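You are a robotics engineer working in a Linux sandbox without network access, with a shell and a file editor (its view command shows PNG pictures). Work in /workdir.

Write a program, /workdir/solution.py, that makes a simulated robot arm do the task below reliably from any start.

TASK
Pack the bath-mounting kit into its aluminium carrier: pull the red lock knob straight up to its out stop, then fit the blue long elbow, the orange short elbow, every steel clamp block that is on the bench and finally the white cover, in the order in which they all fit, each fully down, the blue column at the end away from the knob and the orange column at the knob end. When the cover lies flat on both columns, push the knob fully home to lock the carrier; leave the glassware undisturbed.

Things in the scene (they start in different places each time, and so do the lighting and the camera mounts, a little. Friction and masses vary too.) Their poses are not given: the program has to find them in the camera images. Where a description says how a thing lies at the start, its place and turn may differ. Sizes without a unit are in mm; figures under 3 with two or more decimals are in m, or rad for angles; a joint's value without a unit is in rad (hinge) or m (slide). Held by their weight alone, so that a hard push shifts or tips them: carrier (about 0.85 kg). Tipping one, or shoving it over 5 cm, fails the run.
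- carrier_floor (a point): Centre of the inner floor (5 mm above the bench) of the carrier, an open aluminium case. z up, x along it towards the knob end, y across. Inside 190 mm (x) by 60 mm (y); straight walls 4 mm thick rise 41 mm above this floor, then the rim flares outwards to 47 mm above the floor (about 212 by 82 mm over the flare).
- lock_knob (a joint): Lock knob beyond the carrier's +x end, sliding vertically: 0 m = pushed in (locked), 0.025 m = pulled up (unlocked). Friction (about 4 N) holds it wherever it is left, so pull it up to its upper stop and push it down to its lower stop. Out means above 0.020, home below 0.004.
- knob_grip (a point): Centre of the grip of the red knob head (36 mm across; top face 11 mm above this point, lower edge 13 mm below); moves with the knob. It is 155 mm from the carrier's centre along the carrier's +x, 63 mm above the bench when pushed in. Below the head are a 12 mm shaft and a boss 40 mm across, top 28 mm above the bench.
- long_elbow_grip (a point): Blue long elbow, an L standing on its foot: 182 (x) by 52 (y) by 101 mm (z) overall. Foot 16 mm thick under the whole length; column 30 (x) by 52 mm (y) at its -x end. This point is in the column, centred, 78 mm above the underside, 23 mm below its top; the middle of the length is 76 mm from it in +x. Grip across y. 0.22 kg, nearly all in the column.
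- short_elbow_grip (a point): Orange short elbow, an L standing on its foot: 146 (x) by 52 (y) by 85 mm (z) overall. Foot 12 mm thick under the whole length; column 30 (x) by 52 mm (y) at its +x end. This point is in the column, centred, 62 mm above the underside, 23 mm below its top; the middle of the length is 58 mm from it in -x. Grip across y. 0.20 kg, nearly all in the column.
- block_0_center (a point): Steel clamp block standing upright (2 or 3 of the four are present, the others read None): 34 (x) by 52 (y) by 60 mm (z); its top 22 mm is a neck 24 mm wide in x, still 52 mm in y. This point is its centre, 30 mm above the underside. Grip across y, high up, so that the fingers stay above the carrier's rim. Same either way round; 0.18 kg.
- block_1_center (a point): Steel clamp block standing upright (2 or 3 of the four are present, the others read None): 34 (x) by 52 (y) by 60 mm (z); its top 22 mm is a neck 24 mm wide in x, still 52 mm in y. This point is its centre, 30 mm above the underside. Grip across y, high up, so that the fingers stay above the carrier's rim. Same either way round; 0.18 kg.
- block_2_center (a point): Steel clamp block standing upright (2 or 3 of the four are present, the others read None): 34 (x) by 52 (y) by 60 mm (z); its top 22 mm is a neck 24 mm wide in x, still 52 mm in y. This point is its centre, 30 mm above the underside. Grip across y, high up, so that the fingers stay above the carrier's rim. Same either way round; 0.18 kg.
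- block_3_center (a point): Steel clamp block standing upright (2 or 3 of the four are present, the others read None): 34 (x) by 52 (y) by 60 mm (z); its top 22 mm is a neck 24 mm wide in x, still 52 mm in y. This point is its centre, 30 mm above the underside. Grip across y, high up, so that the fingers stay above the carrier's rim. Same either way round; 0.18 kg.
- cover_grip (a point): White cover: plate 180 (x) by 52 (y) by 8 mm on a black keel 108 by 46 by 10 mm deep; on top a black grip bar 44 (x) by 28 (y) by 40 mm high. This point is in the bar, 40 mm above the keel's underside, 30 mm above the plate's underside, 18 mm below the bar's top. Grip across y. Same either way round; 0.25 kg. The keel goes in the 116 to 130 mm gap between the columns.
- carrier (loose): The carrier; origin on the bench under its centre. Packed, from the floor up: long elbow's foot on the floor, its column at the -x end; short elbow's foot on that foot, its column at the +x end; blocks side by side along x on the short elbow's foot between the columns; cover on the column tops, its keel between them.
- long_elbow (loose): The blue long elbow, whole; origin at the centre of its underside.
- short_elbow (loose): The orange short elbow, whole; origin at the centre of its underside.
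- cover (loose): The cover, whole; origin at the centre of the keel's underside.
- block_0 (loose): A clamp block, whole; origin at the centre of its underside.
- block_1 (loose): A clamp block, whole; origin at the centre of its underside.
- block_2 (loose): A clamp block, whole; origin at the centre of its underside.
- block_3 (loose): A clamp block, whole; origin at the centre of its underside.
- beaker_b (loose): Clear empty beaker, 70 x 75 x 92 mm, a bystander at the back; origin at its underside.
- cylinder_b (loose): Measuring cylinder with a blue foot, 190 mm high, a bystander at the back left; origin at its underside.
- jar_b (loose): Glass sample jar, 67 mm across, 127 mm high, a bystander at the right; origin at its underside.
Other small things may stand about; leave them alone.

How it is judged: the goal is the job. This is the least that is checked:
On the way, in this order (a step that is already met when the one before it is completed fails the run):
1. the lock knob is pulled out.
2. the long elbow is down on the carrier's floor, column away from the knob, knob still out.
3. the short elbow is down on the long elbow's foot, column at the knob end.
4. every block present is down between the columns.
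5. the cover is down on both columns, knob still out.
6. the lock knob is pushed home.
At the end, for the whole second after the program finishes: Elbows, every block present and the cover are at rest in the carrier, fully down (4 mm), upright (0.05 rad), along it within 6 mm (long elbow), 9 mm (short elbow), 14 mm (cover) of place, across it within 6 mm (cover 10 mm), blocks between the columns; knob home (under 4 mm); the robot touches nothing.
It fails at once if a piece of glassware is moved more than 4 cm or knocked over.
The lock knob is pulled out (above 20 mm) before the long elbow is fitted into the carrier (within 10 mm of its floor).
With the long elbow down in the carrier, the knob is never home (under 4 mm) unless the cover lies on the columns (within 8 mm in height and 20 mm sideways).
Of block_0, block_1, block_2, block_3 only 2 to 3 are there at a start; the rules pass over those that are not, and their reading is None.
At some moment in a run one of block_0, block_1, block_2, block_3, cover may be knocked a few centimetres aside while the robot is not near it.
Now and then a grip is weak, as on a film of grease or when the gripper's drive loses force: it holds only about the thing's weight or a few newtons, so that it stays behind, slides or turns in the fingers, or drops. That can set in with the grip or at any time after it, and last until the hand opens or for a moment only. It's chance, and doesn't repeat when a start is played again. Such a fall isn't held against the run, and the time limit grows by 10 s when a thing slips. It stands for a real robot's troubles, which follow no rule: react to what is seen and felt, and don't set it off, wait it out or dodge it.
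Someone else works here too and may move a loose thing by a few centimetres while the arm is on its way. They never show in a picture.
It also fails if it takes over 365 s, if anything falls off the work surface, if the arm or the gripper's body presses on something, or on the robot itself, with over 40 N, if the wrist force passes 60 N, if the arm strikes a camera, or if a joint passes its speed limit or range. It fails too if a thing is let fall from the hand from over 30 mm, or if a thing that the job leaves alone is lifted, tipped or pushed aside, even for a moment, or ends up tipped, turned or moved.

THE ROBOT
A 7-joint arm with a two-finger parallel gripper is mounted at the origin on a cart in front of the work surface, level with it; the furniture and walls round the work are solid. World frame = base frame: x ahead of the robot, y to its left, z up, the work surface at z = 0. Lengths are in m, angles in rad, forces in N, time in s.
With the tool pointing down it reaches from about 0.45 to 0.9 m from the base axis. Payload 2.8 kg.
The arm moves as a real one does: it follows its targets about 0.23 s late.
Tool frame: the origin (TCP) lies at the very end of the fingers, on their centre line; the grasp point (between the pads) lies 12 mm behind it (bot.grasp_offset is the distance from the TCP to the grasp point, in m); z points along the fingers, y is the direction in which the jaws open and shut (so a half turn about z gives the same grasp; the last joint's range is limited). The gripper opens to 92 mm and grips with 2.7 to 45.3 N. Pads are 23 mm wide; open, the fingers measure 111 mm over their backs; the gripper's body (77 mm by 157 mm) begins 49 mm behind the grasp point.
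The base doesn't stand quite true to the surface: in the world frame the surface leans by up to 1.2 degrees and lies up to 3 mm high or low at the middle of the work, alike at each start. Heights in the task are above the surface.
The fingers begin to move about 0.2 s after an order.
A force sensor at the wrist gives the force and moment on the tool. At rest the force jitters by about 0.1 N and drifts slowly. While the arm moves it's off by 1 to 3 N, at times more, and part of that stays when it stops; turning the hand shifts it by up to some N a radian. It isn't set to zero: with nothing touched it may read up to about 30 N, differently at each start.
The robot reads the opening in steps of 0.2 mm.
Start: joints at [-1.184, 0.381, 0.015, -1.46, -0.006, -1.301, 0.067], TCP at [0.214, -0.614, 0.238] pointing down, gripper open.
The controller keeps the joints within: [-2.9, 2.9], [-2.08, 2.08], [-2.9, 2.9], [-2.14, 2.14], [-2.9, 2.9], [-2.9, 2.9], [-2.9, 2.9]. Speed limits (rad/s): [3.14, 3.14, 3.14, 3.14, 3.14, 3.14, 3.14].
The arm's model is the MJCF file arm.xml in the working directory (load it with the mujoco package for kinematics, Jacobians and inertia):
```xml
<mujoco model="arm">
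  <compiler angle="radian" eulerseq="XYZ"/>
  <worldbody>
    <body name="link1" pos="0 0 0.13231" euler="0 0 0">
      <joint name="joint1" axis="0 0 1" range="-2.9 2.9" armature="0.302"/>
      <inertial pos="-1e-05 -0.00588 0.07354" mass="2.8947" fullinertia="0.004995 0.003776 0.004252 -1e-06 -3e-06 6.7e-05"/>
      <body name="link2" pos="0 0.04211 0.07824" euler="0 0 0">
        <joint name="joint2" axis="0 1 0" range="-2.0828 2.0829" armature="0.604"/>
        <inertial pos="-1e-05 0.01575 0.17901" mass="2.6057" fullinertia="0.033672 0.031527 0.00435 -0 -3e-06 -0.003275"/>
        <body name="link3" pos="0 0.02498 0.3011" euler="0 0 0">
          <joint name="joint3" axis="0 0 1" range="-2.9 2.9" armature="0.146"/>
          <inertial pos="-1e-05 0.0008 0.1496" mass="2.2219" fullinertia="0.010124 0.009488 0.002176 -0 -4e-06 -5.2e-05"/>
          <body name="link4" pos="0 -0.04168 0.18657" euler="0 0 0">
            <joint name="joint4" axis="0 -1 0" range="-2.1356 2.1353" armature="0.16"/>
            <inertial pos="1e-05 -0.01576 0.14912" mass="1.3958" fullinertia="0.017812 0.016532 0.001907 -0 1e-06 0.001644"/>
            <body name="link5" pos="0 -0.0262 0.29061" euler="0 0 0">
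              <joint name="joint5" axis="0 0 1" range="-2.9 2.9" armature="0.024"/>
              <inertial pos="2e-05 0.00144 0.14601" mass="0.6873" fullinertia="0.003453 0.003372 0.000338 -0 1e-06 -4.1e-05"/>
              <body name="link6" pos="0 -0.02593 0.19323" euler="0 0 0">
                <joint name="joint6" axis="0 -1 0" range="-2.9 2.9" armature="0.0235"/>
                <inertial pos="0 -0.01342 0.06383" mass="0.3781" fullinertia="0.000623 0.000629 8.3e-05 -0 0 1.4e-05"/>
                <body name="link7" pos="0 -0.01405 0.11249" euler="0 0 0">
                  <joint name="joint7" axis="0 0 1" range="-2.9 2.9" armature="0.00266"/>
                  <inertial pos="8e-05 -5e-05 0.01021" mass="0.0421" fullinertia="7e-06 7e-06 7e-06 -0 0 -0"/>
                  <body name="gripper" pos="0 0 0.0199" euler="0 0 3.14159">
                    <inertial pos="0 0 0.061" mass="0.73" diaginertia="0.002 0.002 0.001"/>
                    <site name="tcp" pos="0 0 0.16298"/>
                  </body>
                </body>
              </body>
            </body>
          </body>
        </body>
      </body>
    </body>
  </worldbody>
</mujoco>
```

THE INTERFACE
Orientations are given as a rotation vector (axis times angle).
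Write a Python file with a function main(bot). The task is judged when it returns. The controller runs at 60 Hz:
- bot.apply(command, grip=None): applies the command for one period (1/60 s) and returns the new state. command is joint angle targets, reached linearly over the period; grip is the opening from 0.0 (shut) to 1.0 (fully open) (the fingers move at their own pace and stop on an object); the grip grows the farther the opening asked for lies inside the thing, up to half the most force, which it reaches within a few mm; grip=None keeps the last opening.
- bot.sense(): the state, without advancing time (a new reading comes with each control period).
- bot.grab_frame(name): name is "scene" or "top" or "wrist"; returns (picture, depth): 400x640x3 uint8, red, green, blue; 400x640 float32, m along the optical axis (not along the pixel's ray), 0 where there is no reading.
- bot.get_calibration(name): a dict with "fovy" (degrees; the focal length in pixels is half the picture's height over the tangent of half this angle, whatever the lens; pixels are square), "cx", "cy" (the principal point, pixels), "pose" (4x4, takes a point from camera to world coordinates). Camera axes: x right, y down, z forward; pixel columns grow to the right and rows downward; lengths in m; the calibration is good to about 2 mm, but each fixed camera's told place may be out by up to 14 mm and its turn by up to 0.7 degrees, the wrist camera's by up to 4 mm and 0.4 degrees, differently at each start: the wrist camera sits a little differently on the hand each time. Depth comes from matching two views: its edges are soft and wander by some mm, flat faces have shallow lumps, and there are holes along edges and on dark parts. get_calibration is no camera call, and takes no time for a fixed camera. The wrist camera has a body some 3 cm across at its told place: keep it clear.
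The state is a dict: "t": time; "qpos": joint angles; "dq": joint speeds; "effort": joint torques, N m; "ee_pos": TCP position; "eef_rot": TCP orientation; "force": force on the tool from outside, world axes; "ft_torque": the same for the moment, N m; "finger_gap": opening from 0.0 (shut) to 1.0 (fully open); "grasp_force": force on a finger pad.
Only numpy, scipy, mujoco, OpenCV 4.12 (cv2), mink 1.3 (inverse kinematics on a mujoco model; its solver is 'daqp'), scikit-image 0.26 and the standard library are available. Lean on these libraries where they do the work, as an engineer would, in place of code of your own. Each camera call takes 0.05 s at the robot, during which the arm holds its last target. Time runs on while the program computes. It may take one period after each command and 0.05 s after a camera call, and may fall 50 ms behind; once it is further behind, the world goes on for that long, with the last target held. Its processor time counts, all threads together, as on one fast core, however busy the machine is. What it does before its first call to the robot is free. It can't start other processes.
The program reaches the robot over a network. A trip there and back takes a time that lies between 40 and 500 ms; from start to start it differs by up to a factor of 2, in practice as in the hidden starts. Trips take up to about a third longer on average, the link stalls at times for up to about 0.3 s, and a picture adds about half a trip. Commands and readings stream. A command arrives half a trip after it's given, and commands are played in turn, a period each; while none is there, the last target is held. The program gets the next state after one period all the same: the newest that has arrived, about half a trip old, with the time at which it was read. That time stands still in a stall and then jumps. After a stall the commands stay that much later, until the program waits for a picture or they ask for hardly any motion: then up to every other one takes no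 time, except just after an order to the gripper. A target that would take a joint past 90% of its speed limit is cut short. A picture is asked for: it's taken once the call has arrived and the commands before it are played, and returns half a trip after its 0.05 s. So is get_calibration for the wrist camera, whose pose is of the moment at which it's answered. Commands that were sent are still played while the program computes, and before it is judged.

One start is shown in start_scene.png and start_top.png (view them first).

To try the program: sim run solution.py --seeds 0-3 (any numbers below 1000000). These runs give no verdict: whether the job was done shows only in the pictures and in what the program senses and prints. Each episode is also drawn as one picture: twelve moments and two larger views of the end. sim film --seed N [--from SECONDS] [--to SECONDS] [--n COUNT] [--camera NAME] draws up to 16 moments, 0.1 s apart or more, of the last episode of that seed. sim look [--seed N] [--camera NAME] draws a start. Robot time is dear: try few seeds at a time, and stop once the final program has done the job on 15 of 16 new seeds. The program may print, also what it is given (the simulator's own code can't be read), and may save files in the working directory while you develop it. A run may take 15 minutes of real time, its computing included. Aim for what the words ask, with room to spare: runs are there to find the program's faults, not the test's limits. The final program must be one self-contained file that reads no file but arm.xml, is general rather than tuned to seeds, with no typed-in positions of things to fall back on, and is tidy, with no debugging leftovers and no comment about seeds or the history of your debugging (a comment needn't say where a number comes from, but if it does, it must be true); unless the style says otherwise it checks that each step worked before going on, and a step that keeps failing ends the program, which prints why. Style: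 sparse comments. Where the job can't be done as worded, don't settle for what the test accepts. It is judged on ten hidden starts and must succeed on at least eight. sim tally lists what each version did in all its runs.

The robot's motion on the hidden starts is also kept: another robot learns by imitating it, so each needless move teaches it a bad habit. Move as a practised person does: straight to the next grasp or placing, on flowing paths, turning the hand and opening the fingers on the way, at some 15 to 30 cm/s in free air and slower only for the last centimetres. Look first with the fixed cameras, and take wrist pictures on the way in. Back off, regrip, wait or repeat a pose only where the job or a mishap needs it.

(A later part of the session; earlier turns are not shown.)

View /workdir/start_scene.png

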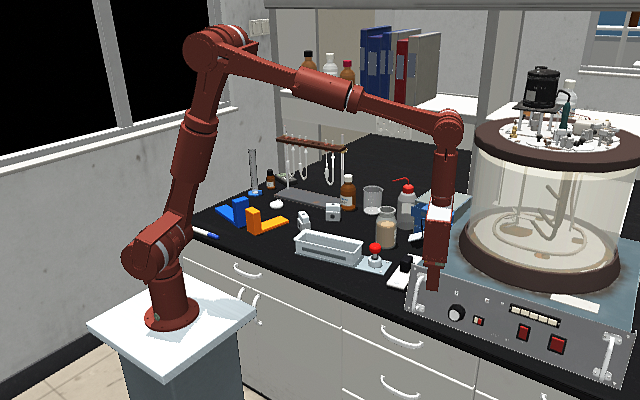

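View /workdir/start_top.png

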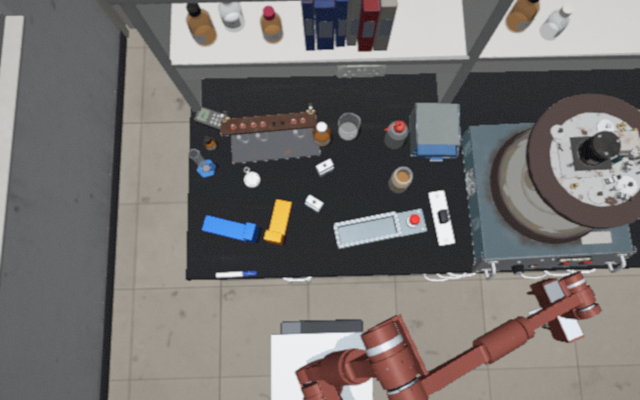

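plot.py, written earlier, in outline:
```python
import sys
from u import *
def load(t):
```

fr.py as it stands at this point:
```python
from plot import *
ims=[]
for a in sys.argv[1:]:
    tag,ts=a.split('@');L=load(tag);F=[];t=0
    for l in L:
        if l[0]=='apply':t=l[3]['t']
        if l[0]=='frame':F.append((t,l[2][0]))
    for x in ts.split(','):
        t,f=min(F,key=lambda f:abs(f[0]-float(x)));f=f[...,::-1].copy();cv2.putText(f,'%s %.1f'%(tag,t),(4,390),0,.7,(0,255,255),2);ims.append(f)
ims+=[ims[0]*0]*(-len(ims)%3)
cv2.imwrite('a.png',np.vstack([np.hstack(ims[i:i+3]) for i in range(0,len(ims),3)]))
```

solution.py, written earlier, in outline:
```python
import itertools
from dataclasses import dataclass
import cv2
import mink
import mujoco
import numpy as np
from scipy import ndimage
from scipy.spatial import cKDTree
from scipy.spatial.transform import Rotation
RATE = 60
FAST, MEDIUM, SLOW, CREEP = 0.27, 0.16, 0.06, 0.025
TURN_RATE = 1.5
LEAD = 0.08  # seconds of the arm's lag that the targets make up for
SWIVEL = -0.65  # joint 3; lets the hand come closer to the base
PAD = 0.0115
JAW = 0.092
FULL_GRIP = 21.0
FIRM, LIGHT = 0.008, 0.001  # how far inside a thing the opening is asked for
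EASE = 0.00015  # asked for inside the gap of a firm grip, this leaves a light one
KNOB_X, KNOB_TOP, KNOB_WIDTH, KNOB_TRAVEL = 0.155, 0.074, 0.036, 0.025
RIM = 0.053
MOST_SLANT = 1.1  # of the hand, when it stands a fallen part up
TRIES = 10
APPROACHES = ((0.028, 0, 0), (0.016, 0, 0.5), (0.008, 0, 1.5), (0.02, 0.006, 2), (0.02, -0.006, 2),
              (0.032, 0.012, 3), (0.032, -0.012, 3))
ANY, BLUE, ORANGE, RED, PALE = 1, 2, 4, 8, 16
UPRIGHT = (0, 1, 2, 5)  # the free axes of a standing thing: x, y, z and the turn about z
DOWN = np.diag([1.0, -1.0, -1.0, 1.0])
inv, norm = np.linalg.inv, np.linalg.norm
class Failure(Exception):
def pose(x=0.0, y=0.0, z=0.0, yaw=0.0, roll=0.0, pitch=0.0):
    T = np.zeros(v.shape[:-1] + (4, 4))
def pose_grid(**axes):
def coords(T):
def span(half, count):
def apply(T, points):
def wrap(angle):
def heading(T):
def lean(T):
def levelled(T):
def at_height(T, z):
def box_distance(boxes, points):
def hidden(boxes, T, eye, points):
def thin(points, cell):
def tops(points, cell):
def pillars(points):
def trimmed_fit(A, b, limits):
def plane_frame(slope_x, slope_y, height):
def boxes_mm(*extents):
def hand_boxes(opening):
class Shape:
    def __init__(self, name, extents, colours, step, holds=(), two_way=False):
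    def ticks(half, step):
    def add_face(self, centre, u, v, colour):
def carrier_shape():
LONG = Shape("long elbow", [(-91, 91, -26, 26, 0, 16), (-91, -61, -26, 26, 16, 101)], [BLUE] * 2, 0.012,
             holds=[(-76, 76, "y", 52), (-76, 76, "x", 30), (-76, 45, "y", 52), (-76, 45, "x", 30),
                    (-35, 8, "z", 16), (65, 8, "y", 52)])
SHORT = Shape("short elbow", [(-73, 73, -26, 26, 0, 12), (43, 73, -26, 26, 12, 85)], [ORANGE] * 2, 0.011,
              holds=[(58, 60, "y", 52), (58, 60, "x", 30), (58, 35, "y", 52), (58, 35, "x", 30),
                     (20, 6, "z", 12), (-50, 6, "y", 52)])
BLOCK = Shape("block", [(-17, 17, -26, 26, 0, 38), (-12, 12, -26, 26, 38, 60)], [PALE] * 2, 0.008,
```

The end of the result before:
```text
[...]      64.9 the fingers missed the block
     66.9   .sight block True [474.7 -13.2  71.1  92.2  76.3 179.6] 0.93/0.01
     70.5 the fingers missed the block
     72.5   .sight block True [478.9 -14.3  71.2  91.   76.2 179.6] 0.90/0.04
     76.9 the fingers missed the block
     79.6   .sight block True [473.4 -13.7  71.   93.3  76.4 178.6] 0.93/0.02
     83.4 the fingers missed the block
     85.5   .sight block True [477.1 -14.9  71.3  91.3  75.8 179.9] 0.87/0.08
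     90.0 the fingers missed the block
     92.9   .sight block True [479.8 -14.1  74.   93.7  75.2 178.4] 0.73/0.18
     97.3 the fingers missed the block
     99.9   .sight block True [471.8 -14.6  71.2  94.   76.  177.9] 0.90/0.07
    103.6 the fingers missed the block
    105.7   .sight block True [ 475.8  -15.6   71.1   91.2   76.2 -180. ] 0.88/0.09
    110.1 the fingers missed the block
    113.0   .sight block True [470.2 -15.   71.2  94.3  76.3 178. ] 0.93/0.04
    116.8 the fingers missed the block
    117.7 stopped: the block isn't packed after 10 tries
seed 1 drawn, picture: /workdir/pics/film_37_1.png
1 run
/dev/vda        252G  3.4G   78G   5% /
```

```bash
cd /workdir; grep -B3 '\.seat' d/log_14_drop.txt d/log_4.txt -h| grep -v packed; sed -n '/12.1 INJ/,/20.2/p;/54.6 INJ/,/61.0/p' d/log_1_drop.txt; python - <<'E'
from plot import *
import solution as S, mujoco
m=mujoco.MjModel.from_xml_path('arm.xml');d=mujoco.MjData(m)
for s in('14_drop',4):
  L=load(s)
  for i,l in enumerate(L):
    if l[0]=='frame' and i>100 and i<len(L)-5 and L[i-1][3]['grasp_force']>15:
        d.qpos[:]=L[i-1][1];mujoco.mj_kinematics(m,d);print(s,'%.1f %.2f'%(L[i-1][3]['t'],L[i+1][1]['t']-L[i-1][3]['t']),*[(1e3*(L[k][-1]['ee_pos']-d.site_xpos[0])).round(1) for k in(i-7,i-1,i+1,i+6,i+12)])
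for l in [l for l in load('1_drop') if l[0]=='apply' and 62.9<l[3]['t']<64.5][::5]: print('%.2f'%l[3]['t'],S.coords(tool(l[3])@S.DOWN).round(3),round(l[2]*92),round(l[3]['finger_gap']*92,1),round(l[3]['grasp_force']),l[3]['force'].round(0))
E
python fr.py 1_drop@61,66.9,57 14_drop@73.5,76.5,138
```

View /workdir/a.png

```text
     15.2   .carrier True [ 489.7 -126.3   -0.2  -82.7] 0.36/0.00
     15.2   .held [ 0.3  0.3  0.5  0.  -0.  -0.1] 0.90/0.00
     18.1   .seat long elbow [-0.3  1.9  4.9  0.4  0.  -0. ] 0.90/0.00
--
     25.4   .carrier True [ 490.5 -124.7    0.1  -82.7] 0.31/0.00
     25.4   .held [-0.9  0.2 -0.  -1.  -0.1 -0. ] 0.89/0.11
     28.8   .seat short elbow [18.3  0.7 21.1  0.1  0.2  0. ] 0.99/0.01
--
     73.1   .carrier True [ 493.  -124.3   -0.3  -83.6] 0.41/0.02
     73.1   .held [-1.2  0.1  0.4 -1.1 -0.3  1.4] 0.84/0.01
     76.8   .seat block [-38.2   2.7  33.5   1.    0.3   1. ] 0.77/0.06
--
    113.7   .carrier True [ 492.7 -124.9    0.   -83.5] 0.27/0.00
    113.7   .held [-1.   1.6 -0.1  0.7  0.1  1. ] 0.87/0.03
    116.7   .seat block [ -0.8  -0.6  33.2 179.9   0.1  -0.5] 0.64/0.03
--
    134.4   .held [ 1.1  0.2  0.3 -0.9  0.3 -1.2] 0.84/0.01
    138.2 the block isn't down in its place
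    138.2   .seat block [  37.1    2.5   32.7 -176.9   -0.4   -2.4] 0.64/0.16
--
    154.9   .carrier True [ 492.1 -124.6    0.2  -83. ] 0.23/0.00
    154.9   .held [ 1.  -0.2  0.1  0.2 -0.4  0.3] 0.60/0.03
    157.2   .seat cover [  -0.4    0.6   95.9 -179.8   -0.2    0.2] 0.59/0.03
--
     14.0   .carrier True [419.5   3.6  -0.3 -98.7] 0.40/0.00
     14.0   .held [ 0.2 -0.8  0.6 -0.3 -0.1 -0.2] 0.38/0.02
     16.8   .seat long elbow [-1.3  0.4  5.2  0.1  0.2  0.2] 0.33/0.00
--
     24.7   .carrier True [420.1   3.5  -0.4 -98.6] 0.37/0.00
     24.7   .held [-0.3  0.6  1.  -0.4  0.1  0.2] 0.43/0.01
     28.1   .seat short elbow [17.4 -0.4 21.7  0.3 -0.   0.1] 0.40/0.00
--
     34.1   .carrier True [420.4   3.4  -0.3 -99.1] 0.38/0.00
     34.1   .held [ 1.2 -0.2  0.3 -0.3  0.6 -0.9] 0.87/0.04
     37.6   .seat block [ -26.8    3.2   33.1 -179.1   -0.7   -0. ] 0.85/0.06
--
     44.7   .carrier True [418.9   3.9   0.  -98.9] 0.18/0.00
     44.7   .held [-1.   1.1  0.2 -1.3  0.   1.3] 0.78/0.06
     48.2   .seat block [  24.8   -0.7   33.5 -178.7    0.1    0.3] 0.82/0.02
--
     54.6   .carrier True [419.8   3.9   0.7 -98.6] 0.19/0.00
     54.6   .held [-0.5  0.2  0.3 -0.   0.4 -0.2] 0.57/0.00
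     56.9   .seat cover [ -0.7  -1.6  95.7 178.8  -0.   -0.1] 0.54/0.03
     12.1 INJECT long elbow
     15.1   .carrier True [449.3 -40.5  -0.1 -81.2] 0.35/0.00
     15.1   .packed True
     15.1   .held [ -9.1  -0.4 -30.9  -0.3  -0.3  -0.2] 0.78/0.17
     16.1 the long elbow met something on the way in
     17.2   .carrier True [449.6 -40.5  -0.1 -81.4] 0.43/0.00
     17.2   .packed True
     17.2   .held [-0.2 -0.1 -0.3 -0.1  0.1  0.1] 0.94/0.00
     20.2   .seat long elbow [-0.4  0.5  4.8 -0.4 -0.  -0. ] 0.95/0.00
     54.6 INJECT block
     56.5   .carrier True [446.2 -43.2   0.2 -87.5] 0.34/0.00
     56.5   .packed True [ 1.3 -0.5] 0.22/0.02 [17.   0.4] 0.43/0.01
     56.5   .held [  0.    1.  -21.1  -1.1   0.7   0.1] 0.81/0.09
     59.9 the block isn't down in its place
     59.9   .seat block [ -28.9    6.4   32.7 -171.8   -8.4   -0.2] 0.41/0.06
     61.0   .sight block True [ 470.5  -12.3   71.5   91.9   76.3 -179.6] 0.93/0.05
14_drop 6.3 0.37 [ 0.   1.2 -3.1] [-0.   0.6 -1.5] [-0.2  0.5 -0.2] [-0.2  0.5  0.4] [0.7 0.  1.5]
14_drop 15.2 0.38 [1.7 3.8 2.6] [0.7 1.  1.5] [0.1 0.2 0.3] [0.  0.1 0.3] [0.  0.1 0.2]
14_drop 25.4 0.41 [ 0.5 -0.8  2.4] [0.6 0.2 1.8] [-0.2 -0.4  0.6] [-0.3 -0.6  0.6] [-0.4 -0.8  0.5]
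14_drop 52.8 0.33 [-2.  -1.7  0.4] [-1.3 -1.4  0.4] [-0.3 -0.5  0.1] [-0.3 -0.5  0. ] [-0.2 -0.4  0. ]
14_drop 62.8 0.34 [-2.5 -0.6 -0.3] [-1.1  0.4  0.8] [-0.2  0.2  0.2] [-0.1  0.1  0.1] [-0.1 -0.   0. ]
14_drop 73.1 0.31 [ 1.5 -0.3 -2.7] [-0.3 -0.8 -1.3] [ 0.5  0.  -0.2] [ 0.9  0.1 -0.1] [ 0.5  0.  -0.1]
14_drop 83.6 0.42 [1.5 1.7 2.4] [0.8 0.5 1.7] [ 0.3 -0.2  0.5] [ 0.2 -0.1  0.4] [ 0.2 -0.1  0.4]
14_drop 93.0 0.38 [-2.2  2.   0. ] [-1.2  1.4 -0.1] [-0.2 -1.5  0. ] [-0.2 -1.5 -0. ] [-0.2 -1.4 -0. ]
14_drop 105.0 0.35 [0.9 2.  2.1] [0.5 1.  1.5] [-0.1 -1.3  0.2] [-0.1 -1.3  0.1] [-0.1 -0.9  0.1]
14_drop 113.7 0.31 [3.8 1.9 2.3] [1.4 0.3 1.1] [0.2 0.1 0.1] [0.1 0.  0.1] [0.1 0.  0. ]
14_drop 134.4 0.33 [ 0.8  0.7 -2.7] [-0.3 -0.4 -1.4] [-0.2  0.  -0.2] [-0.1  0.  -0.2] [-0.1 -0.  -0.1]
14_drop 154.9 0.32 [-2.   6.5  0.5] [-1.2  1.2  0.4] [-0.1  0.2  0.1] [-0.   0.2  0. ] [-0.   0.1 -0. ]
4 6.6 0.28 [-0.9  0.1 -3.4] [-0.6 -0.  -1.5] [-0.2 -0.1 -0.2] [-0.2 -0.1 -0.1] [0.3 0.4 0.8]
4 14.0 0.32 [ 2.1 -0.9  2.4] [ 1.5 -0.6  2.2] [ 0.2 -0.6  0.6] [ 0.1 -0.6  0.5] [ 0.1 -0.6  0.4]
4 24.7 0.29 [ 2.2 -3.6  2.8] [ 0.9 -1.9  2.2] [-0.  -0.3  0.5] [-0.1 -0.2  0.3] [-0.  -0.1  0.2]
4 34.1 0.40 [ 25.3  -9.  -11. ] [2.1 0.3 0.8] [-0.1 -0.1  0.2] [-0.1 -0.9  0.1] [-0.1 -1.1  0.1]
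4 44.7 0.29 [4.1 0.4 2.4] [ 2.4 -0.2  1.7] [ 0.9 -0.8  0.5] [ 0.6 -0.8  0.4] [ 0.3 -0.8  0.3]
4 54.6 0.28 [-0.   9.6  0.8] [0.  2.5 0.8] [0.  0.3 0.6] [0.  0.2 0.4] [-0.   0.1  0.1]
62.91 [ 0.434 -0.022  0.102  1.615 -0.245 -0.26 ] 88 87.9 0 [  2. -15.  -7.]
62.98 [ 0.435 -0.02   0.095  1.614 -0.246 -0.261] 88 87.9 0 [  2. -15.  -6.]
63.08 [ 0.438 -0.018  0.084  1.612 -0.246 -0.261] 88 87.9 0 [  2. -15.  -7.]
63.15 [ 0.44  -0.016  0.077  1.611 -0.248 -0.259] 88 87.9 0 [  2. -15.  -7.]
63.24 [ 0.443 -0.015  0.069  1.61  -0.25  -0.256] 88 87.9 0 [  2. -15.  -7.]
63.33 [ 0.444 -0.014  0.064  1.61  -0.25  -0.256] 52 87.9 0 [  2. -16.  -7.]
63.40 [ 0.444 -0.013  0.061  1.611 -0.25  -0.256] 52 87.9 0 [  2. -16.  -7.]
63.46 [ 0.444 -0.012  0.06   1.611 -0.25  -0.257] 52 87.9 0 [  2. -15.  -8.]
63.57 [ 0.444 -0.011  0.058  1.611 -0.249 -0.258] 52 87.9 0 [  2. -16.  -7.]
63.66 [ 0.444 -0.011  0.057  1.611 -0.248 -0.258] 52 87.9 0 [  2. -16.  -7.]
63.73 [ 0.444 -0.011  0.057  1.612 -0.248 -0.258] 52 79.3 0 [  2. -16.  -7.]
63.83 [ 0.442 -0.009  0.056  1.617 -0.244 -0.261] 52 67.3 23 [  2. -14.  -9.]
63.91 [ 0.442 -0.009  0.056  1.616 -0.244 -0.261] 52 67.3 23 [  1. -15.  -8.]
63.99 [ 0.442 -0.009  0.056  1.615 -0.244 -0.261] 52 67.3 23 [  1. -15.  -7.]
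64.08 [ 0.442 -0.009  0.056  1.614 -0.244 -0.261] 52 67.3 23 [ -0. -15.  -6.]
64.16 [ 0.442 -0.009  0.056  1.614 -0.244 -0.261] 52 67.3 23 [ -1. -15.  -5.]
64.24 [ 0.442 -0.009  0.056  1.614 -0.244 -0.26 ] 52 67.3 23 [ -1. -15.  -5.]
64.31 [ 0.442 -0.009  0.056  1.614 -0.244 -0.26 ] 52 67.3 23 [ -1. -15.  -5.]
64.41 [ 0.442 -0.009  0.056  1.613 -0.245 -0.26 ] 52 67.3 23 [ -1. -15.  -5.]
64.47 [ 0.443 -0.009  0.056  1.614 -0.245 -0.259] 52 67.3 23 [ -1. -15.  -6.]
```

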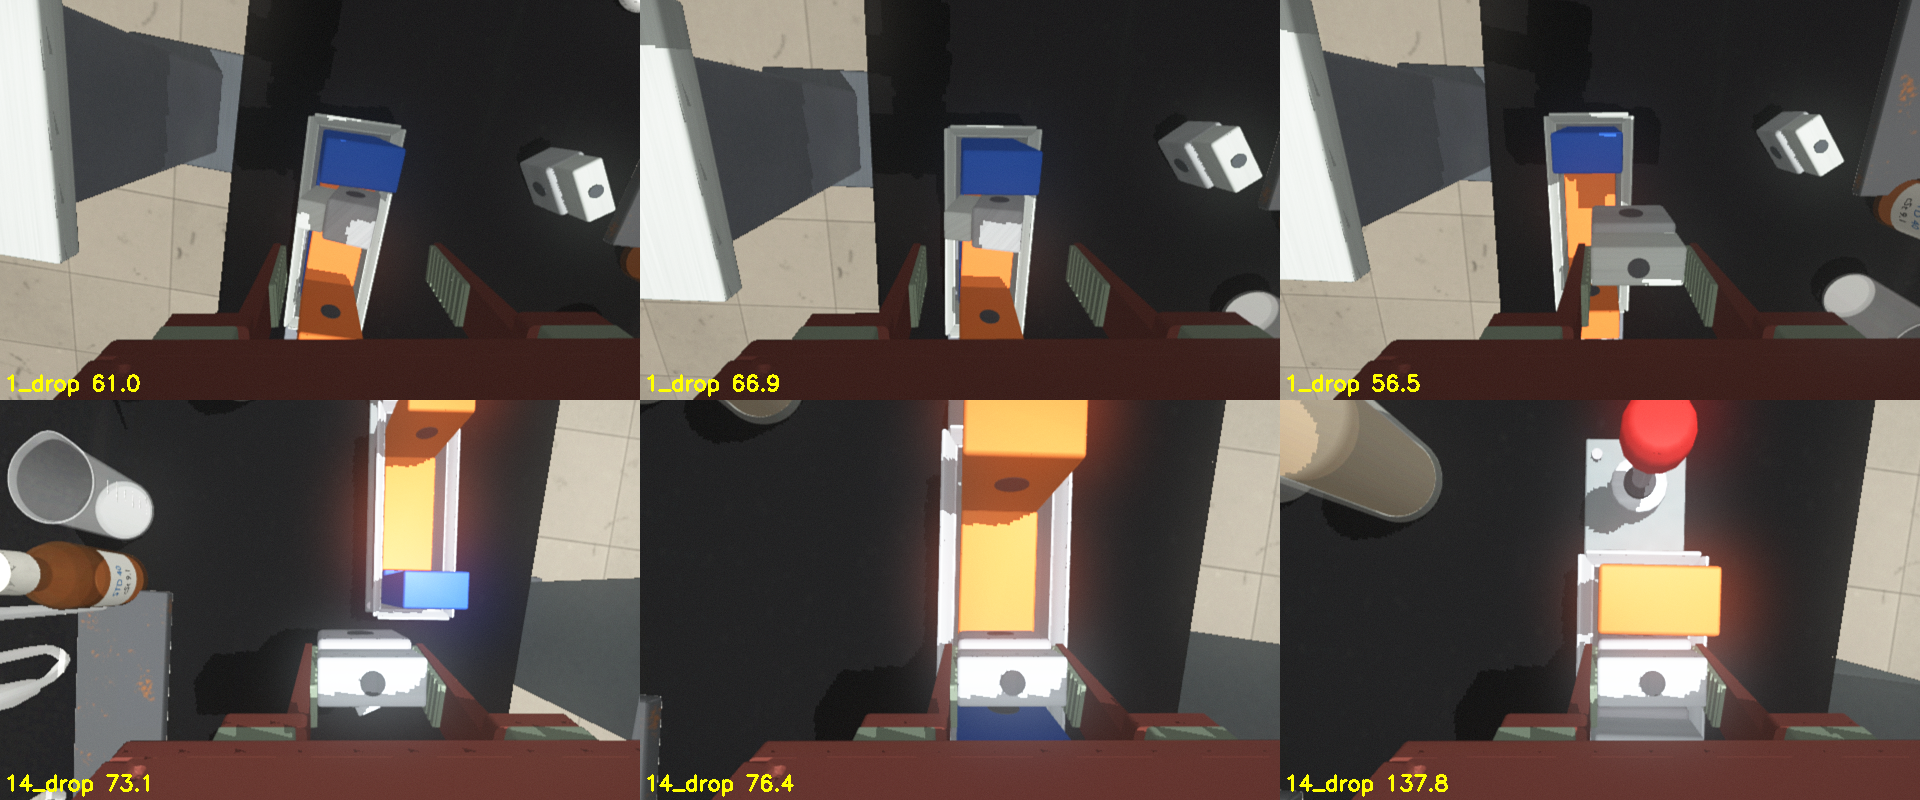

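```bash
cd /workdir; python - <<'E'
from plot import *
for s in(4,7):
  L=load(s)
  for i,l in enumerate(L):
    if l[0]=='frame' and i>100 and i<len(L)-5 and L[i-1][3]['grasp_force']>2:
        print(s,'%.1f'%L[i-1][3]['t'],round(L[i-1][3]['grasp_force']),np.degrees(L[i-1][3]['qpos']-L[i-1][1]).round(2),np.degrees(L[i+1][1]['qpos']-L[i-1][1]).round(2))
for l in [l for l in load('1_drop') if l[0]=='apply' and 57.5<l[3]['t']<60][::8]: print('%.2f'%l[3]['t'],l[3]['ee_pos'].round(3),round(l[2]*92,1),round(l[3]['finger_gap']*92,1),round(l[3]['grasp_force']),l[3]['force'].round(0))
E
```

```text
4 6.6 23 [-0.04  0.15  0.   -0.09  0.13  0.13 -0.19] [-0.01  0.02  0.   -0.02 -0.    0.01 -0.14]
4 14.0 23 [-0.1  -0.03 -0.07  0.28  0.05 -0.22  1.02] [-0.02 -0.04 -0.07  0.04  0.   -0.05  0.05]
4 16.4 8 [ 0.04 -0.25  0.06  0.07 -0.27 -0.24  0.23] [ 0.07 -0.08 -0.03  0.05 -0.05 -0.13  0.05]
4 24.7 23 [-0.15  0.01 -0.2   0.3   0.15 -0.25 -0.49] [ 0.   -0.03 -0.05  0.05  0.01 -0.07  0.  ]
4 27.7 8 [ 0.04 -0.27  0.02  0.07 -0.28 -0.26  0.25] [ 0.02 -0.12 -0.05  0.09 -0.05 -0.22  0.  ]
4 34.1 23 [-0.1   0.28 -0.08  0.36  0.33 -0.19 -1.42] [-0.01 -0.01 -0.01  0.02  0.   -0.07 -0.  ]
4 37.1 8 [ 0.05 -0.3   0.05  0.07 -0.32 -0.29  0.27] [-0.   -0.03 -0.05  0.03 -0.01  0.21  0.01]
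4 44.7 23 [ 0.15 -0.02 -0.06  0.21 -0.19  0.14  0.33] [ 0.03 -0.02 -0.06  0.04 -0.08  0.13 -0.  ]
4 47.9 8 [ 0.05 -0.3   0.04  0.06 -0.34 -0.17  0.35] [ 0.01 -0.08  0.03  0.06  0.03 -0.16  0.04]
4 54.6 23 [ 0.58 -0.11 -0.2  -0.01 -0.08  0.04  0.59] [ 0.08 -0.1  -0.04 -0.01 -0.01  0.01  0.05]
4 56.5 11 [-0.06 -0.05  0.01  0.03 -0.04 -0.06  0.05] [-0.06 -0.01  0.01  0.02 -0.01 -0.01 -0.09]
4 61.9 13 [ 0.06 -0.12 -0.    0.04 -0.13 -0.16  0.1 ] [ 0.05 -0.11 -0.02  0.05 -0.05 -0.15  0.02]
7 6.6 23 [ 0.03  0.15  0.02 -0.1   0.16  0.12 -0.33] [ 0.06  0.01  0.02 -0.01 -0.   -0.04 -0.11]
7 15.4 23 [ 0.03 -0.37 -0.04 -0.07 -0.27  0.13  0.42] [-0.16 -0.04 -0.05 -0.   -0.1   0.03  0.01]
7 18.0 11 [ 0.04 -0.25  0.06  0.08 -0.28 -0.18  0.27] [ 0.   -0.06 -0.02  0.05  0.06 -0.16 -0.01]
7 26.4 23 [ 0.22 -0.1  -0.1   0.11 -0.04  0.22 -0.21] [ 0.02 -0.1  -0.01  0.01 -0.01  0.04 -0.01]
7 29.6 8 [ 0.03 -0.27  0.03  0.08 -0.21 -0.32  0.12] [ 0.01 -0.09  0.02  0.08 -0.09 -0.19  0.01]
7 36.5 23 [-0.13  0.26 -0.16  0.38  0.28 -0.14 -0.33] [-0.13  0.03 -0.04  0.02  0.01 -0.03 -0.03]
7 39.2 8 [ 0.03 -0.24  0.03  0.08 -0.24 -0.23  0.2 ] [-0.02 -0.08  0.02  0.07 -0.09 -0.18  0.03]
7 46.0 23 [ 0.18  0.18 -0.23  0.09  0.2  -0.09 -1.23] [ 0.03  0.02 -0.04  0.03  0.01 -0.02 -0.04]
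7 49.3 8 [ 0.02 -0.23  0.04  0.06 -0.25 -0.22  0.21] [-0.01 -0.1   0.03  0.05 -0.07 -0.13 -0.11]
7 56.6 23 [ 0.49 -0.05 -0.19  0.12  0.   -0.06  0.14] [ 0.05 -0.05 -0.02  0.02  0.01 -0.02  0.03]
7 58.5 11 [ 0.04 -0.19  0.05  0.13 -0.17 -0.34  0.14] [ 0.01 -0.05  0.03  0.07 -0.02 -0.14  0.09]
7 64.0 13 [ 0.06 -0.14 -0.    0.03 -0.13 -0.16  0.11] [ 0.03 -0.09 -0.01  0.03 -0.03 -0.15  0.  ]
57.55 [ 0.461 -0.017  0.175] 44.0 44.2 0 [  2. -15.  -7.]
57.68 [ 0.449 -0.017  0.178] 44.0 44.0 0 [  2. -16.  -7.]
57.78 [ 0.446 -0.017  0.175] 44.0 44.0 0 [  2. -15.  -7.]
57.94 [ 0.444 -0.017  0.167] 44.0 44.0 0 [  2. -15.  -7.]
58.07 [ 0.444 -0.017  0.159] 44.0 44.0 0 [  2. -15.  -7.]
58.21 [ 0.444 -0.017  0.151] 44.0 44.0 0 [  2. -15.  -7.]
58.33 [ 0.444 -0.017  0.143] 44.0 44.0 0 [  2. -15.  -7.]
58.48 [ 0.444 -0.018  0.134] 44.0 44.0 0 [  1. -16.  -7.]
58.60 [ 0.444 -0.018  0.127] 44.0 44.0 0 [  3. -15.  -7.]
58.75 [ 0.445 -0.018  0.118] 44.0 44.0 0 [  2. -16.  -7.]
58.88 [ 0.445 -0.018  0.11 ] 44.0 44.0 0 [  3. -15.  -7.]
58.96 [ 0.445 -0.018  0.105] 44.0 44.0 0 [  2. -15.  -7.]
59.14 [ 0.445 -0.018  0.095] 44.0 44.0 0 [  2. -15.  -7.]
59.27 [ 0.445 -0.018  0.09 ] 44.0 44.0 0 [  2. -15.  -7.]
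59.40 [ 0.445 -0.018  0.088] 66.0 44.0 2 [  1. -15.  -3.]
59.92 [ 0.448 -0.018  0.087] 66.0 63.9 3 [  3. -16.  -1.]
```

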